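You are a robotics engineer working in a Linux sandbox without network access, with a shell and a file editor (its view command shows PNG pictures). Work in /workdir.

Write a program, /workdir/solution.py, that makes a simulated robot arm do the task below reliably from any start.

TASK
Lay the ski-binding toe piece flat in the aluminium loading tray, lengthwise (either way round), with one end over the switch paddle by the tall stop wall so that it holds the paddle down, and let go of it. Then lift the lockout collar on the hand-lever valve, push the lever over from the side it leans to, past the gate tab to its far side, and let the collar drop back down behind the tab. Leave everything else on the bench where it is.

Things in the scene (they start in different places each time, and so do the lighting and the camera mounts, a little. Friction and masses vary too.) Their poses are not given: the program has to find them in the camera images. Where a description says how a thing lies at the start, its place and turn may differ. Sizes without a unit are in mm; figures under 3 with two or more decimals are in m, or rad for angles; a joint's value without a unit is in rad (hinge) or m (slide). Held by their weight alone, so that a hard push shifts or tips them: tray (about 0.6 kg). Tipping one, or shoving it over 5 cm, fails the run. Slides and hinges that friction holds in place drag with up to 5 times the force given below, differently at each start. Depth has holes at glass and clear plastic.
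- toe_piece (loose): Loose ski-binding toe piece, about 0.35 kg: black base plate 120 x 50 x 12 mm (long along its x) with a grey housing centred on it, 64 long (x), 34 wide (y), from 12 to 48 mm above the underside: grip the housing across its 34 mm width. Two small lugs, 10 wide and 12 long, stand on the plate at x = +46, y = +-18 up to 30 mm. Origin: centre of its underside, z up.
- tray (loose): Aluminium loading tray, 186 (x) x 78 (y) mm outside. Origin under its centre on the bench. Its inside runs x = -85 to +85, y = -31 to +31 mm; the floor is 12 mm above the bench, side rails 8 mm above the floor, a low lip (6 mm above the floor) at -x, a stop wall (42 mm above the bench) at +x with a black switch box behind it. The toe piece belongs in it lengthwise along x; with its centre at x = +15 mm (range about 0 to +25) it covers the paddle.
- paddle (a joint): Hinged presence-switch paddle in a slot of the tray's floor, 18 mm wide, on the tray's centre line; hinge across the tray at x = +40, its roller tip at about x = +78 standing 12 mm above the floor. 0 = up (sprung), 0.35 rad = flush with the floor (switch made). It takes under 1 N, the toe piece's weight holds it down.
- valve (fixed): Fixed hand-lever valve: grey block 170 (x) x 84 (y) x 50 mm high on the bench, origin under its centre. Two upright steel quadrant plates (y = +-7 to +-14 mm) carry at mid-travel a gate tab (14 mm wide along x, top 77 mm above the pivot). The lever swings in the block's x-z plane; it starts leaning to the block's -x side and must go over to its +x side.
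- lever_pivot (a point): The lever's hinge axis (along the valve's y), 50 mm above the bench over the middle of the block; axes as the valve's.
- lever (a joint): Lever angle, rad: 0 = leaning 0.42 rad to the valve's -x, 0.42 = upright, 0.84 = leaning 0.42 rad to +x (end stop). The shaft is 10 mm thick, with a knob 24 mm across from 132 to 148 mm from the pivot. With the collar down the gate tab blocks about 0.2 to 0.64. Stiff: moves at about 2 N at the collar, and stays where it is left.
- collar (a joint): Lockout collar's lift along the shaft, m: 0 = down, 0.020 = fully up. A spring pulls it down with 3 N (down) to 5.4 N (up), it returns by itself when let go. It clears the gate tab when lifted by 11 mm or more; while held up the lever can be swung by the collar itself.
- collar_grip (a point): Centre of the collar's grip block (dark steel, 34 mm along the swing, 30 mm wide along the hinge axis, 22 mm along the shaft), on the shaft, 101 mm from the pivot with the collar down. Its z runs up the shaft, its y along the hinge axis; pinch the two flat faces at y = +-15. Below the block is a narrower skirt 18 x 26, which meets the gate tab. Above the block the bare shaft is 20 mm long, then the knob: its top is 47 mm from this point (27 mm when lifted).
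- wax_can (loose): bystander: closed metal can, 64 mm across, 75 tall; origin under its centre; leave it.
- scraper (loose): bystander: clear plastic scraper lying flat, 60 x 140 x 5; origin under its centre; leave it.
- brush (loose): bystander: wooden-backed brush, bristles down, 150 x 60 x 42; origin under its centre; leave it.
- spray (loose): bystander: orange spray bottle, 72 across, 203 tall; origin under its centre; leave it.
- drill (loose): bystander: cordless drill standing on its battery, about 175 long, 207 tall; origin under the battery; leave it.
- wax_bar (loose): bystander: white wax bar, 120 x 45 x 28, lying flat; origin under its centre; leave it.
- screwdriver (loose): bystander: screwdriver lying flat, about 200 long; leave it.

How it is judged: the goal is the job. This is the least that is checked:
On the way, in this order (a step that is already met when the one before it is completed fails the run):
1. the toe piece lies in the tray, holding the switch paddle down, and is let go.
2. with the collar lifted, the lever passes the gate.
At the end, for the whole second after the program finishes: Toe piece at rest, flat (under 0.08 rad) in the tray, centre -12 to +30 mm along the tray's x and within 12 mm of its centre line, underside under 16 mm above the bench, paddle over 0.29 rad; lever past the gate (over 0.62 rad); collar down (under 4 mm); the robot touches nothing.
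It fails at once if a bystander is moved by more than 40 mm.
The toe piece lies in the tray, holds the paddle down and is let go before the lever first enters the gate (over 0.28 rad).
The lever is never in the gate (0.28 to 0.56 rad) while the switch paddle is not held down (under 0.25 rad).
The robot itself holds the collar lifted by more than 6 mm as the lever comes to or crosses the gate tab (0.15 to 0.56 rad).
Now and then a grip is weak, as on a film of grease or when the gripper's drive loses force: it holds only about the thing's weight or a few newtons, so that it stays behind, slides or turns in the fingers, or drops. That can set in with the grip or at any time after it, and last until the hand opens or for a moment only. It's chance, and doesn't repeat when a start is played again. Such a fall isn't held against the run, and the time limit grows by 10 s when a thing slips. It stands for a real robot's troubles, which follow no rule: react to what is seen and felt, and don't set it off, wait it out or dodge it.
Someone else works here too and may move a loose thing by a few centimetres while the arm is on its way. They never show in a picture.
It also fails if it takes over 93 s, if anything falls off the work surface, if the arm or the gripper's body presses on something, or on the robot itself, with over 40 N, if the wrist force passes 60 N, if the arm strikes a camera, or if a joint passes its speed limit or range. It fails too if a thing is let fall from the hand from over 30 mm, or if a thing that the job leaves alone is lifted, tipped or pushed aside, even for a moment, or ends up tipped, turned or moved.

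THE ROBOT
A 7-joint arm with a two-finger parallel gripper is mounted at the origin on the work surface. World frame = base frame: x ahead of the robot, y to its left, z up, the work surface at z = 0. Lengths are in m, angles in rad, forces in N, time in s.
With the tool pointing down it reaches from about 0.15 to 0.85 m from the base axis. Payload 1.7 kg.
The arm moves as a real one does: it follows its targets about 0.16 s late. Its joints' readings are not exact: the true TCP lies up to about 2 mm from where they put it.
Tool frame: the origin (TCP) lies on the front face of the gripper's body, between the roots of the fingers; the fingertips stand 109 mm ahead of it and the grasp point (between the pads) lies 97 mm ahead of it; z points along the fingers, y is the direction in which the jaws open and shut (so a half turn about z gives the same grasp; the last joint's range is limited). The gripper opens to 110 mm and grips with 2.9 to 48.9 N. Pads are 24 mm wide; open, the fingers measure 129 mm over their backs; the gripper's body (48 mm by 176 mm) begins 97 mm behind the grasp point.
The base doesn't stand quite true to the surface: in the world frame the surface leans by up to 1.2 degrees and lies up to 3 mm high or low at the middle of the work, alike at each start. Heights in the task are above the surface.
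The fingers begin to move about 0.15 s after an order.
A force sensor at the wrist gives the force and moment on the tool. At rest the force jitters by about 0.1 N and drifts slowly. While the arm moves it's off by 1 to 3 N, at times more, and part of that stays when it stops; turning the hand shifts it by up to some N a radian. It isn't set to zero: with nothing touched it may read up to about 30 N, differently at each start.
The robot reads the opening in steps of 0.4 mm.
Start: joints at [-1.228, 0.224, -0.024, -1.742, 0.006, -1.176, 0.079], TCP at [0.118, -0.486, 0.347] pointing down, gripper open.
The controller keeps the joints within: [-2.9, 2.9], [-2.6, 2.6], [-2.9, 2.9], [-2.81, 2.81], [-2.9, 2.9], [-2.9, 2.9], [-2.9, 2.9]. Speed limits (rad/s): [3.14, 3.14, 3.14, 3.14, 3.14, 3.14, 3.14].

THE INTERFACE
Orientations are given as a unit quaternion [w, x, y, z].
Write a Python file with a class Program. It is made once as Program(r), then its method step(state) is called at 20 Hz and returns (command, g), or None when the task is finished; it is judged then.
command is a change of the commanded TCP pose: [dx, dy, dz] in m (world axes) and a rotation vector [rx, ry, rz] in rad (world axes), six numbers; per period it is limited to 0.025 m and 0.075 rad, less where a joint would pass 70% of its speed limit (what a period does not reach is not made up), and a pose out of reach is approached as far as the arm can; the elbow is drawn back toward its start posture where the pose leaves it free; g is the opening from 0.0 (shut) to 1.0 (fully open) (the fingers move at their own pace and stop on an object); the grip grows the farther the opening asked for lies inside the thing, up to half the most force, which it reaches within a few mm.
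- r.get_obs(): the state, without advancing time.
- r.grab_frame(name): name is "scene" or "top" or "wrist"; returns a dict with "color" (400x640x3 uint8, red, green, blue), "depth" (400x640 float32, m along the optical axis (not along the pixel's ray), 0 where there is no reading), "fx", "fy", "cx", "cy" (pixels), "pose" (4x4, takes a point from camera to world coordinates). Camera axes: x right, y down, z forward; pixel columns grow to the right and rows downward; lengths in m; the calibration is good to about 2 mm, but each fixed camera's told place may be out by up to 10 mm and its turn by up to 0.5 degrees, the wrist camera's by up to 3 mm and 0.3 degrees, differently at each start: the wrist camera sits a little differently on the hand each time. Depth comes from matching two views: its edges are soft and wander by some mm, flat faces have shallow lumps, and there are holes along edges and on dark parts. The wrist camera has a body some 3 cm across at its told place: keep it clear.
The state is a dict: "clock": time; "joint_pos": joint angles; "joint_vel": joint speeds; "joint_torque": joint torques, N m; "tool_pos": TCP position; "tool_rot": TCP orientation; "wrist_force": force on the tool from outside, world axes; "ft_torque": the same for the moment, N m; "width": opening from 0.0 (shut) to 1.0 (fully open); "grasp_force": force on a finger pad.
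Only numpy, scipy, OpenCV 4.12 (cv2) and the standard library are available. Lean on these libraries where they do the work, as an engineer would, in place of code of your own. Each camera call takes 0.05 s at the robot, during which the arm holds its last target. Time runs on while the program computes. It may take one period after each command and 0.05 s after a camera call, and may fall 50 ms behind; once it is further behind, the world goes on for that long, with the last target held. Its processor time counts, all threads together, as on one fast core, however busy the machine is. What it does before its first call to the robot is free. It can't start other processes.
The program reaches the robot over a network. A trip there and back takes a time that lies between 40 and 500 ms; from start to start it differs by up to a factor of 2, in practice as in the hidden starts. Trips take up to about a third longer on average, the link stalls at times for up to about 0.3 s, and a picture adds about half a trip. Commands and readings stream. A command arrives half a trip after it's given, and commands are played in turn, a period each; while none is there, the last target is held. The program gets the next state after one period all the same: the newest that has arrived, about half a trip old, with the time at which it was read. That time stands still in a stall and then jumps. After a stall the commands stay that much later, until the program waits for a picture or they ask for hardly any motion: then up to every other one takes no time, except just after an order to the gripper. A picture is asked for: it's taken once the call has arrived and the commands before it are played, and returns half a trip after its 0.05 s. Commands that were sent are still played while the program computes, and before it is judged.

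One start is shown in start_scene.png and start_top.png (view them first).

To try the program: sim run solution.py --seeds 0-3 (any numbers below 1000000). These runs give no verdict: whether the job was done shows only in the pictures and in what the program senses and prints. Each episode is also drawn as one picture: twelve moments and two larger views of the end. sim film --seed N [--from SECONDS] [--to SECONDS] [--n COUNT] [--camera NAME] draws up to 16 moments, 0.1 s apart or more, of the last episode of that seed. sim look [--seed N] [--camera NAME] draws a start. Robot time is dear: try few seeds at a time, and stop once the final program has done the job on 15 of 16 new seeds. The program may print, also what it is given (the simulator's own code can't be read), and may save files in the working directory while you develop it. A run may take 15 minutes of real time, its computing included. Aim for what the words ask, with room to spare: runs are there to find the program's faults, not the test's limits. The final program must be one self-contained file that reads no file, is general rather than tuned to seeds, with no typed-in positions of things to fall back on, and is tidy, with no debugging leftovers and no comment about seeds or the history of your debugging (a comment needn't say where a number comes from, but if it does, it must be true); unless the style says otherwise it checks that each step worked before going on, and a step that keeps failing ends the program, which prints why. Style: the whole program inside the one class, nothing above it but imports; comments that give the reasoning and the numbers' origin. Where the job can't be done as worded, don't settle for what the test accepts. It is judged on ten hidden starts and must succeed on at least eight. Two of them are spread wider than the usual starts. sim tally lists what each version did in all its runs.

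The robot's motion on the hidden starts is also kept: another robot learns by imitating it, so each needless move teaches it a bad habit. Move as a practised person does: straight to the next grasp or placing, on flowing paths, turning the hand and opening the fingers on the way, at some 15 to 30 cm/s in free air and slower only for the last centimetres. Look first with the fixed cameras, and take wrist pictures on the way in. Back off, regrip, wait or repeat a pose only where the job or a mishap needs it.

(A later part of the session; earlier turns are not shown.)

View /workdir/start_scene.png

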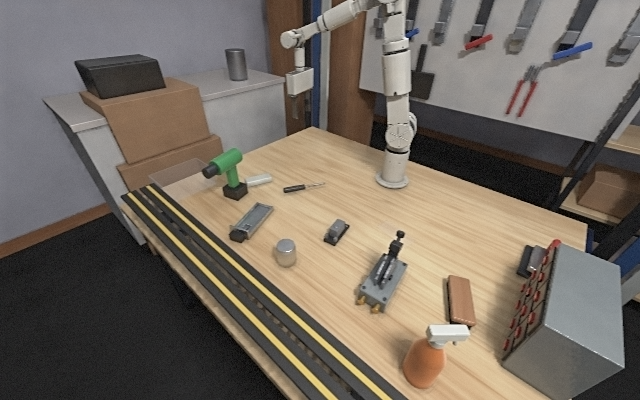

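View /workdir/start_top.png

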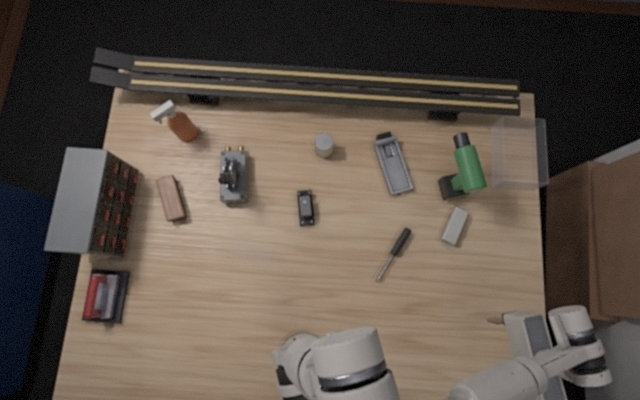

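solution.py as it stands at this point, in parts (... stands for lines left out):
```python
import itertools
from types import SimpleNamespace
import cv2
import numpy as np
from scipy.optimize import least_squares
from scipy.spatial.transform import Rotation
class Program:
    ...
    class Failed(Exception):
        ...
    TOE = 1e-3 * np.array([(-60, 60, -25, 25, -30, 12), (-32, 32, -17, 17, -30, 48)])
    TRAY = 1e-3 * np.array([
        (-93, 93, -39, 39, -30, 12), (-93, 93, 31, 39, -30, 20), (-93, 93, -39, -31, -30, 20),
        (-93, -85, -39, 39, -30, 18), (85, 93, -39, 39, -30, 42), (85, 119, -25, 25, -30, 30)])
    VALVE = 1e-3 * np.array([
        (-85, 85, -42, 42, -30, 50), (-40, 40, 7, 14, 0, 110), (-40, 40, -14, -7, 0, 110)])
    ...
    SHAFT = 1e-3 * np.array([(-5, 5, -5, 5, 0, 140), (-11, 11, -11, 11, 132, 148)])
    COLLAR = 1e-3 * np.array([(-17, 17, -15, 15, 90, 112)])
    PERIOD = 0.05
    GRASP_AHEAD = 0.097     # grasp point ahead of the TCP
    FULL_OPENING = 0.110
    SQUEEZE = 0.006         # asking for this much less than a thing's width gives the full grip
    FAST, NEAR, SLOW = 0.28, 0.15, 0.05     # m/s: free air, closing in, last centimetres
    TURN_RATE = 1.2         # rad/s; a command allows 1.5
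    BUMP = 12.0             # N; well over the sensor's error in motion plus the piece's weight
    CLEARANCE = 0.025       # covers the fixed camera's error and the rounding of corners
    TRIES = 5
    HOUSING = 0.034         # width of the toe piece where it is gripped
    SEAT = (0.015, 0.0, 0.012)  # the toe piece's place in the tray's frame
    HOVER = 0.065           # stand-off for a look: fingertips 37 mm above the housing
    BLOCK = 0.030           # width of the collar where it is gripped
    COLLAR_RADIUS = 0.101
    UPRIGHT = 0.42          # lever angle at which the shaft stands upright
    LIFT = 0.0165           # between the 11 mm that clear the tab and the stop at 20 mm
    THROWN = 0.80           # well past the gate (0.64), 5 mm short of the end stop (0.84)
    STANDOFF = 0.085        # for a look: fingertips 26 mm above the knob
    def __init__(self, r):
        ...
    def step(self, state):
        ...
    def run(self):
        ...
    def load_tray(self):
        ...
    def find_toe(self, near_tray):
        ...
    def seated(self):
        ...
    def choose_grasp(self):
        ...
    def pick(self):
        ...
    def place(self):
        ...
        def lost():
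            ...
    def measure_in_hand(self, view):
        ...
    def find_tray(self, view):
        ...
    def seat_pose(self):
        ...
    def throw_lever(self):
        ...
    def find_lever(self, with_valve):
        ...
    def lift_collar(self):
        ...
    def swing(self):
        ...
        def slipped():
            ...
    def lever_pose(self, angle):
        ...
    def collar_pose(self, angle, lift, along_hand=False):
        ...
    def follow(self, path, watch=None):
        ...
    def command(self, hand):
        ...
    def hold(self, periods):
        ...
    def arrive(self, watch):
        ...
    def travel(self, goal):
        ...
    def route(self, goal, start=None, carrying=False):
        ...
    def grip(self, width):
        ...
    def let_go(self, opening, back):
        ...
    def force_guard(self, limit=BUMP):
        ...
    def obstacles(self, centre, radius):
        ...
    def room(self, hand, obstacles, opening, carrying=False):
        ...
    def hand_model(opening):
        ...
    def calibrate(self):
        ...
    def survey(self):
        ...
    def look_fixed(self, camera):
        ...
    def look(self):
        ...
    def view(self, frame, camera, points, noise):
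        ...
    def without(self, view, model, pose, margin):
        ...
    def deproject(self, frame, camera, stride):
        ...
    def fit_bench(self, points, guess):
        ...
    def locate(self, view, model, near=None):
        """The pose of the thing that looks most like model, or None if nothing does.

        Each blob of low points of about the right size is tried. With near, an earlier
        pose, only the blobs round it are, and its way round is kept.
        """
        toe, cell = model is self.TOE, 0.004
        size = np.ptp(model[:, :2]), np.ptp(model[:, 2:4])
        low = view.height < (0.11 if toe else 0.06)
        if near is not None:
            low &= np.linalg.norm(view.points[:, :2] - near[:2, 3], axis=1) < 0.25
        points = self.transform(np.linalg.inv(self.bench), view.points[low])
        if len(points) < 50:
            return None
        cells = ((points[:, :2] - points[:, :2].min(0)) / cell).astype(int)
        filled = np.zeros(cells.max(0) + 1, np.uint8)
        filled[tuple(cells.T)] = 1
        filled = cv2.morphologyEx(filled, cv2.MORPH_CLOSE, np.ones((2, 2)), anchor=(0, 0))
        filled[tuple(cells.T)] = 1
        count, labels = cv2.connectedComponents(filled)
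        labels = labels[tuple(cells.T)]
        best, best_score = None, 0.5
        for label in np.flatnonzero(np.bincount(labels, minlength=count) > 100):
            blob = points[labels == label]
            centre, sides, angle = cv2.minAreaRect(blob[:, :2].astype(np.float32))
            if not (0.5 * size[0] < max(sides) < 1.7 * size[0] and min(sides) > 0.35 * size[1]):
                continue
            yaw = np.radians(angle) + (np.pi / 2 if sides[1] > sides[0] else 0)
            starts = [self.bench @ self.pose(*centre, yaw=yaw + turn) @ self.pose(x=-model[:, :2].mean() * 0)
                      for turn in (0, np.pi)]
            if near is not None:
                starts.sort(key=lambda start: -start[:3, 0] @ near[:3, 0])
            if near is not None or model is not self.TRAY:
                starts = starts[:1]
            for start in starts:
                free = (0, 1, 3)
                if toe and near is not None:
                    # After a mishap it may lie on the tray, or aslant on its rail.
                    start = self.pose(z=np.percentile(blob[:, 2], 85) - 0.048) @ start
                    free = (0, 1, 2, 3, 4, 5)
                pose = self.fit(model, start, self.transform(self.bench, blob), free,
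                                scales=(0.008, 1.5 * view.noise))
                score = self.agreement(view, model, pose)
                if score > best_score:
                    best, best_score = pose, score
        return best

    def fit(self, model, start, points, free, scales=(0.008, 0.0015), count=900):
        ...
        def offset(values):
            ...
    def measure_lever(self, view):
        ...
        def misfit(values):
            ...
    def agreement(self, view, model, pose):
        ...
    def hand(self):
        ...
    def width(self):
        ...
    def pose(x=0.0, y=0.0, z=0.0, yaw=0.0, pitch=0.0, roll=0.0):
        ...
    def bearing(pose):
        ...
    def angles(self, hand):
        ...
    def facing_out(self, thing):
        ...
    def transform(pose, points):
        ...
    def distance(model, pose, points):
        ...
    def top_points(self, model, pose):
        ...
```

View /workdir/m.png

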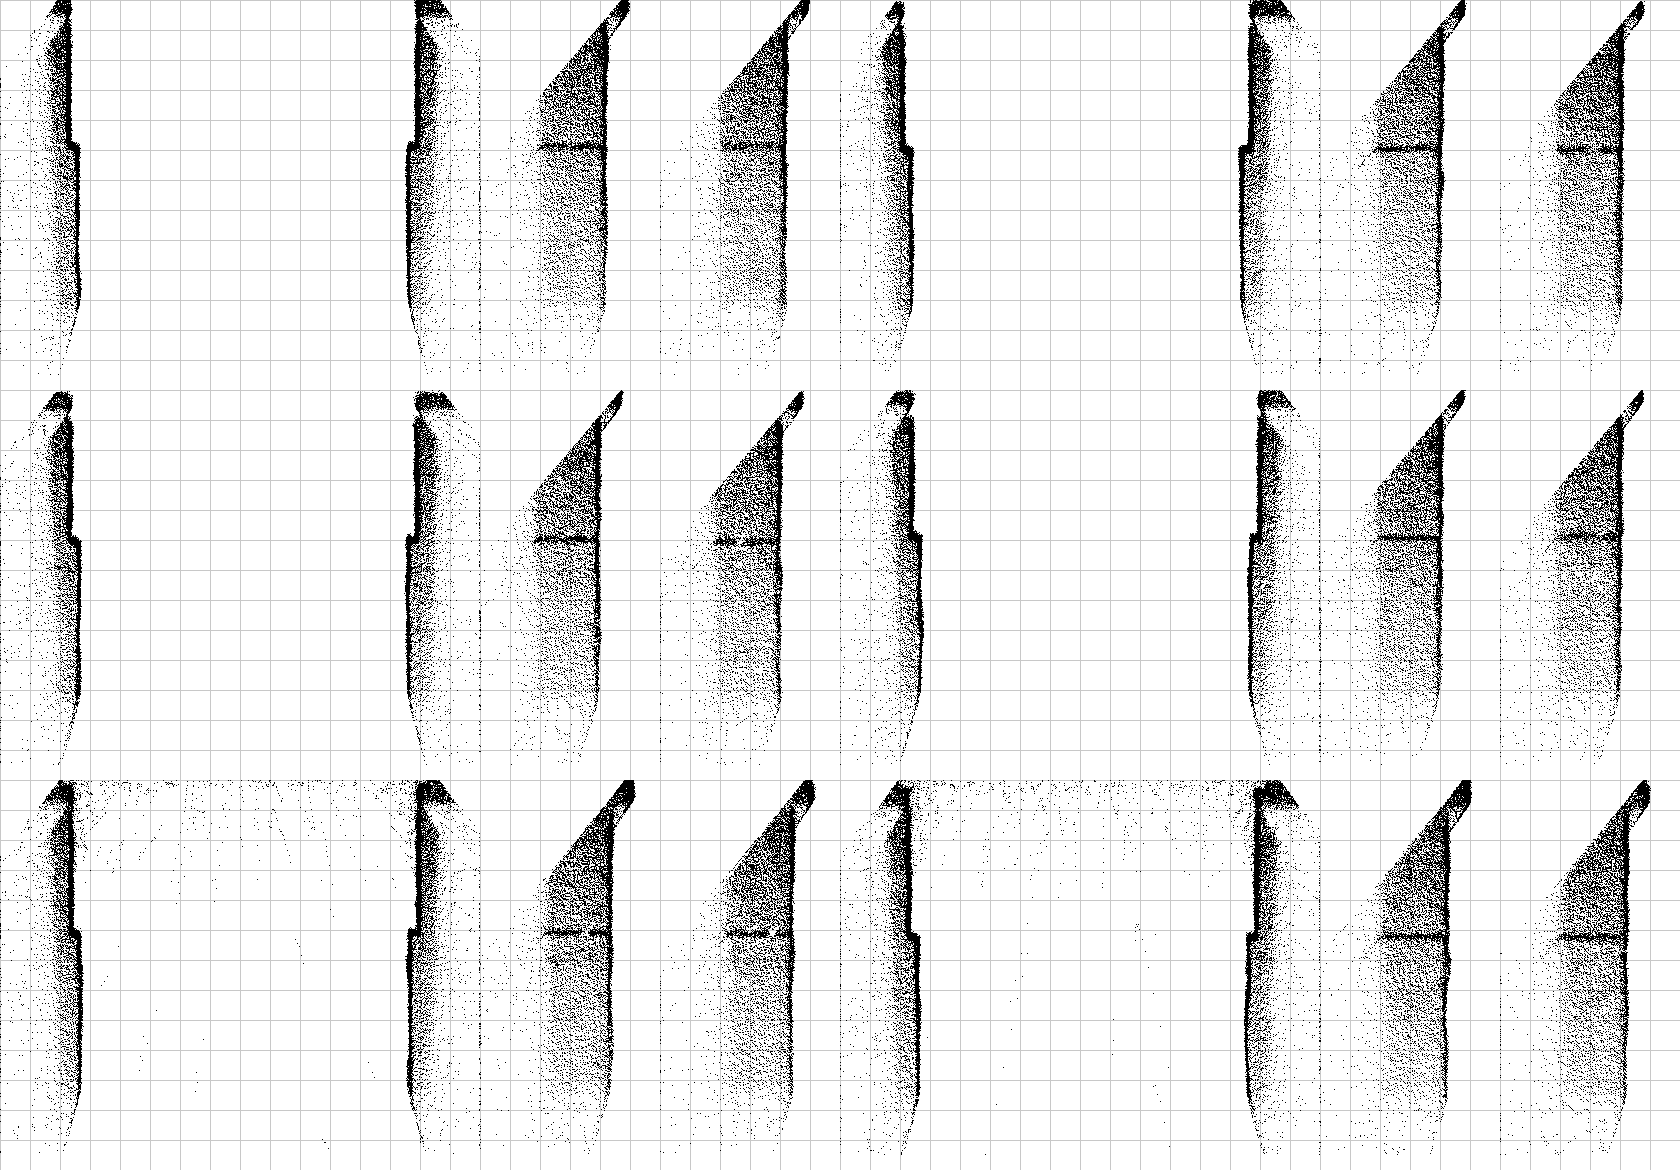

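```bash
cd /workdir; sed -i 's/best, best_score = None, 0.5/best, best_score = None, 0.1/' solution.py; OMP_NUM_THREADS=1 python3 off.py
```

View /workdir/m.png

```text
      3 [155.9 635.3 -18.2   5.4  -0.2   1. ] -0.32
      3 [ 286.  -264.5   -1.7  171.2   -0.2    1. ] -1.0
      3 [ 436.6 -482.5    2.7    5.1   -0.2    1. ] -1.0
      3 [458.  249.  -10.3 163.5  -0.2   1. ] -0.99
      3 [508.5 423.7 -13.2 154.7  -0.2   1. ] -0.51
      3 [ 585.7 -315.9    0.3  155.6   -0.2    1. ] 0.37
      3 [595.6  65.7  -6.5 111.1  -0.2   1. ] -0.77
      3 [ 668.9 -491.6    3.7   23.3   -0.2    1. ] -0.45
      3 [734.2 469.  -13.2  27.   -0.2   1. ] -0.61
      3 [795.8  19.6  -5.   81.1  -0.2   1. ] -0.67
      6 [105.5 621.  -18.2  -1.2  -0.2   1. ] 0.0
      6 [ 197.6  630.1  -18.  -170.4   -0.2    1. ] 0.12
      6 [ 429.4  630.6  -17.2 -174.6   -0.2    1. ] 0.09
      6 [407.9 631.4 -17.3  -3.5  -0.2   1. ] 0.08
      6 [ 324.2 -231.    -2.2  164.5   -0.2    1. ] -0.4
      6 [ 324.2 -231.    -2.2  -15.5   -0.2    1. ] -0.4
      6 [ 434.9 -465.6    2.4   14.2   -0.2    1. ] -0.41
      6 [ 467.2 -466.6    2.5 -179.1   -0.2    1. ] -0.41
      6 [454.2 240.3 -10.1 161.2  -0.2   1. ] 0.53
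      6 [449.7 241.6 -10.2 -18.6  -0.2   1. ] 0.71
      6 [540.7 406.  -12.8 162.2  -0.2   1. ] -0.12
      6 [456.4 442.4 -13.7 -26.6  -0.2   1. ] -0.05
      6 [586.2  64.   -6.5 113.8  -0.2   1. ] -0.4
      6 [579.7  97.5  -7.1 -77.1  -0.2   1. ] -0.4
      6 [ 646.4 -499.4    3.8   20.4   -0.2    1. ] -0.45
      6 [ 691.9 -533.6    4.5  155.4   -0.2    1. ] -0.08
      6 [734.7 476.5 -13.3  40.7  -0.2   1. ] -0.33
      6 [ 733.   477.2  -13.4 -136.4   -0.2    1. ] -0.3
      6 [800.2  26.3  -5.1  79.8  -0.2   1. ] -0.53
      6 [ 805.4   46.1   -5.4 -106.4   -0.2    1. ] -0.38
      2 [153.5 612.  -17.8  -1.   -0.2   1. ] 0.12
      2 [ 324.9 -244.6   -1.9  168.3   -0.2    1. ] -0.39
      2 [ 399.7 -456.1    2.1   13.7   -0.2    1. ] -0.26
      2 [488.6 412.5 -13.1 153.7  -0.2   1. ] 0.36
      2 [587.5  21.4  -5.7 115.1  -0.2   1. ] 0.5
      2 [ 614.2 -488.8    3.5   27.2   -0.2    1. ] 0.26
      2 [ 700.4 -354.2    1.4   66.4   -0.2    1. ] -0.63
      2 [681.6 436.4 -12.8  93.2  -0.2   1. ] -0.12
cal [ 0.4187 -1.0013  1.1271] 0.01628632499999999 0.23324730900000007 toe [587.5  21.4  -5.7 115.1  -0.2   1. ] tray [449.7 241.6 -10.2 -18.6  -0.2   1. ] valve [ 585.7 -315.9    0.3  -24.4   -0.2    1. ] 2296
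      3 [ 349.9 -268.2   -1.4  170.4   -0.2    1. ] -1.0
      3 [ 407.6 -472.8    2.4   11.7   -0.2    1. ] -1.0
      3 [457.3 236.2 -10.  162.6  -0.2   1. ] -1.0
      3 [ 586.1 -315.5    0.3  157.    -0.2    1. ] 0.38
      3 [572.8 -15.4  -5.1 111.   -0.2   1. ] -0.82
      3 [ 651.4 -498.     3.7 -159.    -0.2    1. ] -0.34
      3 [780.3 -37.6  -4.   50.6  -0.2   1. ] -0.42
      6 [ 315.6 -236.7   -2.1  174.9   -0.2    1. ] -0.54
      6 [ 315.6 -236.7   -2.1   -5.1   -0.2    1. ] -0.54
      6 [ 361.9 -414.6    1.2   22.3   -0.2    1. ] -0.71
      6 [ 371.5 -408.4    1.2 -162.9   -0.2    1. ] -0.71
      6 [463.3 237.8 -10.  161.7  -0.2   1. ] 0.39
      6 [440.2 245.3 -10.3 -17.9  -0.2   1. ] 0.65
      6 [605.1 427.8 -12.9  12.1  -0.2   1. ] -0.15
      6 [ 585.1  429.6  -13.  -170.2   -0.2    1. ] -0.11
      6 [571.   11.8  -5.6 113.5  -0.2   1. ] -0.28
      6 [571.   11.8  -5.6 -66.5  -0.2   1. ] -0.29
      6 [ 724.  -440.     3.  -152.6   -0.2    1. ] -0.68
      6 [ 652.7 -494.6    3.7   17.8   -0.2    1. ] -0.52
      6 [747.4 -18.2  -4.5  86.5  -0.2   1. ] -0.62
      6 [745.1  11.7  -5.  -93.   -0.2   1. ] -0.62
      6 [768.1 258.4  -9.3  70.7  -0.2   1. ] -0.54
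      6 [769.8 313.8 -10.3 -71.4  -0.2   1. ] -0.38
      2 [ 316.6 -239.2   -2.1  171.5   -0.2    1. ] -0.42
      2 [ 390.3 -450.2    2.     6.6   -0.2    1. ] -0.34
      2 [582.2  25.9  -5.8 111.   -0.2   1. ] 0.52
      2 [ 636.3 -493.1    3.6  122.3   -0.2    1. ] 0.27
cal [ 0.4187 -1.0013  1.1271] 0.00708362100000004 0.14296348000000003 toe [582.2  25.9  -5.8 111.   -0.2   1. ] tray [440.2 245.3 -10.3 -17.9  -0.2   1. ] valve [ 586.1 -315.5    0.3  -23.    -0.2    1. ] 1902
      3 [153.2 639.3 -18.2  -1.1  -0.1   1. ] -0.36
      3 [ 332.9 -265.8   -1.6  142.7   -0.1    1. ] -1.0
      3 [467.8 460.2 -14.3  45.4  -0.1   1. ] -0.55
      3 [ 430.5 -443.9    1.8 -177.1   -0.1    1. ] -1.0
      3 [496.2 110.5  -7.9 -54.7  -0.1   1. ] -0.83
      3 [ 618.1 -248.9   -1.2   19.9   -0.1    1. ] -0.98
      3 [618.6 213.2  -9.5 155.9  -0.1   1. ] 0.49
      3 [ 687.2 -467.6    2.9   44.3   -0.1    1. ] -0.43
      3 [659.3 520.4 -14.9 129.6  -0.1   1. ] -0.7
      6 [159.1 625.9 -18.   -1.1  -0.1   1. ] 0.06
      6 [ 191.2  627.1  -17.9 -177.9   -0.1    1. ] 0.11
      6 [ 404.8  635.8  -17.6 -175.3   -0.1    1. ] 0.06
      6 [376.2 637.6 -17.7  -2.5  -0.1   1. ] 0.09
      6 [ 336.6 -256.8   -1.8  143.3   -0.1    1. ] -0.37
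      6 [ 333.7 -254.7   -1.8  -36.9   -0.1    1. ] -0.42
      6 [472.5 462.3 -14.3  35.4  -0.1   1. ] -0.12
      6 [ 496.2  479.8  -14.5 -145.6   -0.1    1. ] -0.16
      6 [ 523.4 -442.3    2.   162.3   -0.1    1. ] -0.42
      6 [ 497.8 -431.2    1.7   -5.8   -0.1    1. ] -0.45
      6 [458.   34.3  -6.7  23.5  -0.1   1. ] -0.29
      6 [ 519.9   54.1   -6.9 -164.5   -0.1    1. ] -0.26
      6 [ 608.8 -242.9   -1.4   21.2   -0.1    1. ] 0.72
      6 [ 619.6 -239.2   -1.4 -159.4   -0.1    1. ] 0.52
      6 [ 690.6 -464.     2.8   40.    -0.1    1. ] -0.42
      6 [ 711.2 -446.7    2.5 -141.7   -0.1    1. ] -0.36
      6 [695.9 470.8 -13.9 125.7  -0.1   1. ] -0.4
      6 [681.  491.6 -14.3 -54.4  -0.1   1. ] -0.41
      2 [ 143.1  616.5  -17.9 -178.    -0.1    1. ] 0.05
      2 [458.9 445.3 -14.   27.2  -0.1   1. ] 0.21
      2 [ 466.9 -410.6    1.3  170.9   -0.1    1. ] -0.27
      2 [534.2  57.9  -6.9  43.4  -0.1   1. ] 0.54
      2 [664.5 475.5 -14.1 129.8  -0.1   1. ] -0.01
cal [1.7863 1.1303 0.1155] 0.011653237999999955 0.17430752800000004 toe [534.2  57.9  -6.9  43.4  -0.1   1. ] tray [ 608.8 -242.9   -1.4   21.2   -0.1    1. ] valve [618.6 213.2  -9.5 -24.1  -0.1   1. ] 2343
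cal [1.7863 1.1303 0.1155] 0.009270073999999906 0.158131484 toe [540.1  53.5  -6.8  45.5  -0.1   1. ] tray [ 618.3 -251.9   -1.2   21.7   -0.1    1. ] valve [623.3 205.5  -9.3 -24.1  -0.1   1. ] 1989
cal [ 2.4939 -1.187  -0.2275] 0.008666854000000113 0.18649912599999996 toe [586.1 -13.9  -6.9 121.5   0.    1.2] tray [541.4 269.4 -12.6 -17.8   0.    1.2] valve [ 629.9 -249.5   -2.2    2.5    0.     1.2] 2358
cal [ 2.4939 -1.187  -0.2275] 0.007607670999999927 0.1320539730000001 toe [579.9  -5.3  -7.1 119.7   0.    1.2] tray [534.2 278.3 -12.8 -18.8   0.    1.2] valve [ 623.8 -236.4   -2.4   -0.4    0.     1.2] 2006
cal [ 2.0494 -1.871   0.852 ] 0.010166796000000033 0.2026999220000001 toe [675.1 -91.5  -1.5  60.1  -0.3   1. ] tray [476.7 195.2  -7.7 -20.8  -0.3   1. ] valve [ 509.9 -311.8    1.4   -3.9   -0.3    1. ] 2257
cal [ 2.0494 -1.871   0.852 ] 0.008077832999999979 0.17494918900000012 toe [426.5 514.9 -13.6  26.1  -0.3   1. ] tray [461.7 192.3  -7.7 -21.6  -0.3   1. ] valve [ 499.8 -314.     1.4   -5.9   -0.3    1. ] 1896
cal [-1.5993 -1.646  -0.9659] 0.011902348000000007 0.22046041900000013 toe [460.8 105.2  -9.   19.7  -0.1   1.1] tray [ 428.4 -275.    -1.5   -9.    -0.1    1.1] valve [538.  297.8 -12.7 -13.3  -0.1   1.1] 2408
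cal [-1.5993 -1.646  -0.9659] 0.007695542 0.20065736899999997 toe [470.7 107.   -9.   19.   -0.1   1.1] tray [ 438.2 -267.4   -1.6   -9.3   -0.1    1.1] valve [542.  300.8 -12.8  -9.9  -0.1   1.1] 2007
cal [-0.0483 -0.8709 -2.3538] 0.008964984000000342 0.23866655699999972 toe [569.1 -64.5  -4.6  10.2  -0.1   1. ] tray [602.5 230.1  -9.7 -18.2  -0.1   1. ] valve [ 607.5 -199.1   -2.1    1.2   -0.1    1. ] 2293
cal [-0.0483 -0.8709 -2.3538] 0.0076570519999998865 0.15234609300000024 toe [566.3 -59.   -4.7  11.1  -0.1   1. ] tray [598.5 234.5  -9.8 -19.9  -0.1   1. ] valve [ 610.4 -192.5   -2.2    5.7   -0.1    1. ] 1898
cal [1.7863 1.1303 0.1155] 0.02052137200000015 0.19022390200000006 toe [534.2  57.9  -6.9  43.4  -0.1   1. ] tray [ 608.8 -242.9   -1.4   21.2   -0.1    1. ] valve [618.6 213.2  -9.5 -24.1  -0.1   1. ] 2343
      2 [542.7  59.1  -4.9  47.1  -0.7   1. ] 0.79
      2 [586.8 213.1  13.9 160.  -22.5  21.4] 0.02
      2 [741.7  -3.3  24.1 127.9   0.    1.3] -0.06
toe_mov [542.7  59.1  -4.9  47.1  -0.7   1. ] 0.004 0.036
      2 [542.8  59.2  -4.9  46.7  -0.5   0.9] 0.76
      2 [593.2 206.9  13.2 151.1  15.6 -24.9] -0.16
      2 [738.7  -1.   24.   80.1  -0.3   0.6] -0.09
toe_hi [542.8  59.2  -4.9  46.7  -0.5   0.9] 0.004 0.03
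      2 [541.9  59.2  -4.8  47.4  -0.4   0.8] 0.75
      2 [570.3 211.2  -4.9 155.   -0.1   1.2] 0.2
      2 [742.1   9.9  18.6  58.8 -28.  -20.6] 0.11
toe_lo [541.9  59.2  -4.8  47.4  -0.4   0.8] 0.004 0.031
      6 [ 618.4 -244.9   -0.6   21.3   -0.3    1. ] 0.86
tray_mov [ 618.4 -244.9   -0.6   21.3   -0.3    1. ] 0.004 0.008
      6 [ 617.4 -245.1   -0.6   21.2   -0.3    1. ] 0.88
tray_hi [ 617.4 -245.1   -0.6   21.2   -0.3    1. ] 0.003 0.007
      6 [ 617.3 -243.7   -0.3   21.3   -0.3    1. ] 0.88
tray_lo [ 617.3 -243.7   -0.3   21.3   -0.3    1. ] 0.003 0.008
      3 [490.3  96.3  -6.6 -43.2  -0.4   0.8] -0.74
      3 [629.9 211.1  -7.2 -23.9  -0.4   0.8] 0.62
valve_mov [629.9 211.1  -7.2 -23.9  -0.4   0.8] 0.004 0.02
True 0.1769320764720692 0.0023169162095129465 0.00506596799999981
      3 [496.4 104.8  -6.7 -40.3  -0.4   0.8] -0.74
      3 [629.8 212.   -7.2 -23.1  -0.4   0.8] 0.63
valve_hi [629.8 212.   -7.2 -23.1  -0.4   0.8] 0.004 0.017
True 0.16851965203920705 0.0017868533008000185 0.005489358000000166
      3 [583.6  67.   -4.9  46.4  -0.2   0.8] -0.74
      3 [624.1 215.3  -6.8 -24.   -0.2   0.8] 0.7
valve_tilt [624.1 215.3  -6.8 -24.   -0.2   0.8] 0.004 0.013
True 0.13728683412041834 0.001585947611957537 0.005190078000000042
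      3 [502.   51.5  -7.   45.9  -0.4   0.7] -0.76
      3 [624.2 213.4  -8.1 -24.7  -0.4   0.7] 0.67
valve_far [624.2 213.4  -8.1 -24.7  -0.4   0.7] 0.004 0.011
False 0.13728683412041834 0.001585947611957537 0.007162990999999952
cal [ 2.4939 -1.187  -0.2275] 0.008203893000000129 0.20911340099999975 toe [586.1 -13.9  -6.9 121.5   0.    1.2] tray [541.4 269.4 -12.6 -17.8   0.    1.2] valve [ 629.9 -249.5   -2.2    2.5    0.     1.2] 2358
      2 [589.7  -6.1  -2.9 117.9  -0.5   0.6] 0.73
      2 [595.9 236.2 -13.6 161.4  -0.1   3. ] -0.34
      2 [794.2  23.6  67.5  59.   22.2 -27.6] -0.47
toe_mov [589.7  -6.1  -2.9 117.9  -0.5   0.6] 0.004 0.024
      2 [589.6  -6.8  -2.9 118.4  -0.3   0.8] 0.78
      2 [593.2 242.   -6.5 151.7  17.5  -5. ] -0.42
      2 [800.7   4.8  59.   22.7  16.8 -52.6] -0.24
toe_hi [589.6  -6.8  -2.9 118.4  -0.3   0.8] 0.004 0.032
      2 [605.6 -15.6  -2.9 118.5  -0.3   0.7] 0.74
      2 [766.9   5.5  24.7 102.4  -5.6  -1. ] -0.3
toe_lo [605.6 -15.6  -2.9 118.5  -0.3   0.7] 0.004 0.014
      6 [545.9 277.9  -7.3 -18.1  -0.4   0.9] 0.88
      6 [473.  539.7 -12.  -33.8  -0.4   0.9] -0.16
tray_mov [545.9 277.9  -7.3 -18.1  -0.4   0.9] 0.004 0.018
      6 [546.6 277.5  -7.3 -18.4  -0.4   0.9] 0.87
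      6 [472.3 538.8 -12.  -32.7  -0.4   0.9] -0.19
tray_hi [546.6 277.5  -7.3 -18.4  -0.4   0.9] 0.004 0.018
      6 [544.6 277.9  -7.4 -18.2  -0.4   0.9] 0.89
      6 [468.3 532.5 -12.1 -28.   -0.4   0.9] 0.06
tray_lo [544.6 277.9  -7.4 -18.2  -0.4   0.9] 0.004 0.019
      3 [ 636.4 -242.4    0.6    3.1   -0.4    1.2] 0.62
      3 [ 570.1  -85.6   -3.1 -109.6   -0.4    1.2] -0.74
      3 [ 668.9 -401.5    4.1   21.5   -0.4    1.2] -0.52
valve_mov [ 636.4 -242.4    0.6    3.1   -0.4    1.2] 0.004 0.022
True 0.13395160633374834 0.0013632378261403035 0.004273595999999991
      3 [ 636.7 -242.6    0.5    2.8   -0.3    1.2] 0.59
      3 [ 617.2   35.5   -5.4 -112.    -0.3    1.2] -0.58
      3 [ 681.6 -394.9    3.9   25.    -0.3    1.2] -0.5
valve_hi [ 636.7 -242.6    0.5    2.8   -0.3    1.2] 0.004 0.026
True 0.12839237452003333 0.0012939179706603122 0.004760747000000176
      3 [ 630.9 -241.2    1.3    2.5   -0.3    1.3] 0.66
      3 [656.3 -54.9  -2.8 -58.2  -0.3   1.3] -0.75
      3 [ 726.1 -360.8    4.4   45.6   -0.3    1.3] -0.48
valve_tilt [ 630.9 -241.2    1.3    2.5   -0.3    1.3] 0.004 0.021
True 0.09042218254771582 0.00016080280221364898 0.005530359000000207
      3 [ 631.3 -243.1   -0.3    1.8   -0.3    1.1] 0.62
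      3 [ 540.5  -40.5   -4.9 -153.    -0.3    1.1] -0.73
      3 [ 713.1 -360.1    2.5  -38.2   -0.3    1.1] -0.97
valve_far [ 631.3 -243.1   -0.3    1.8   -0.3    1.1] 0.004 0.024
False 0.09042218254771582 0.00016080280221364898 0.005669758999999885
```

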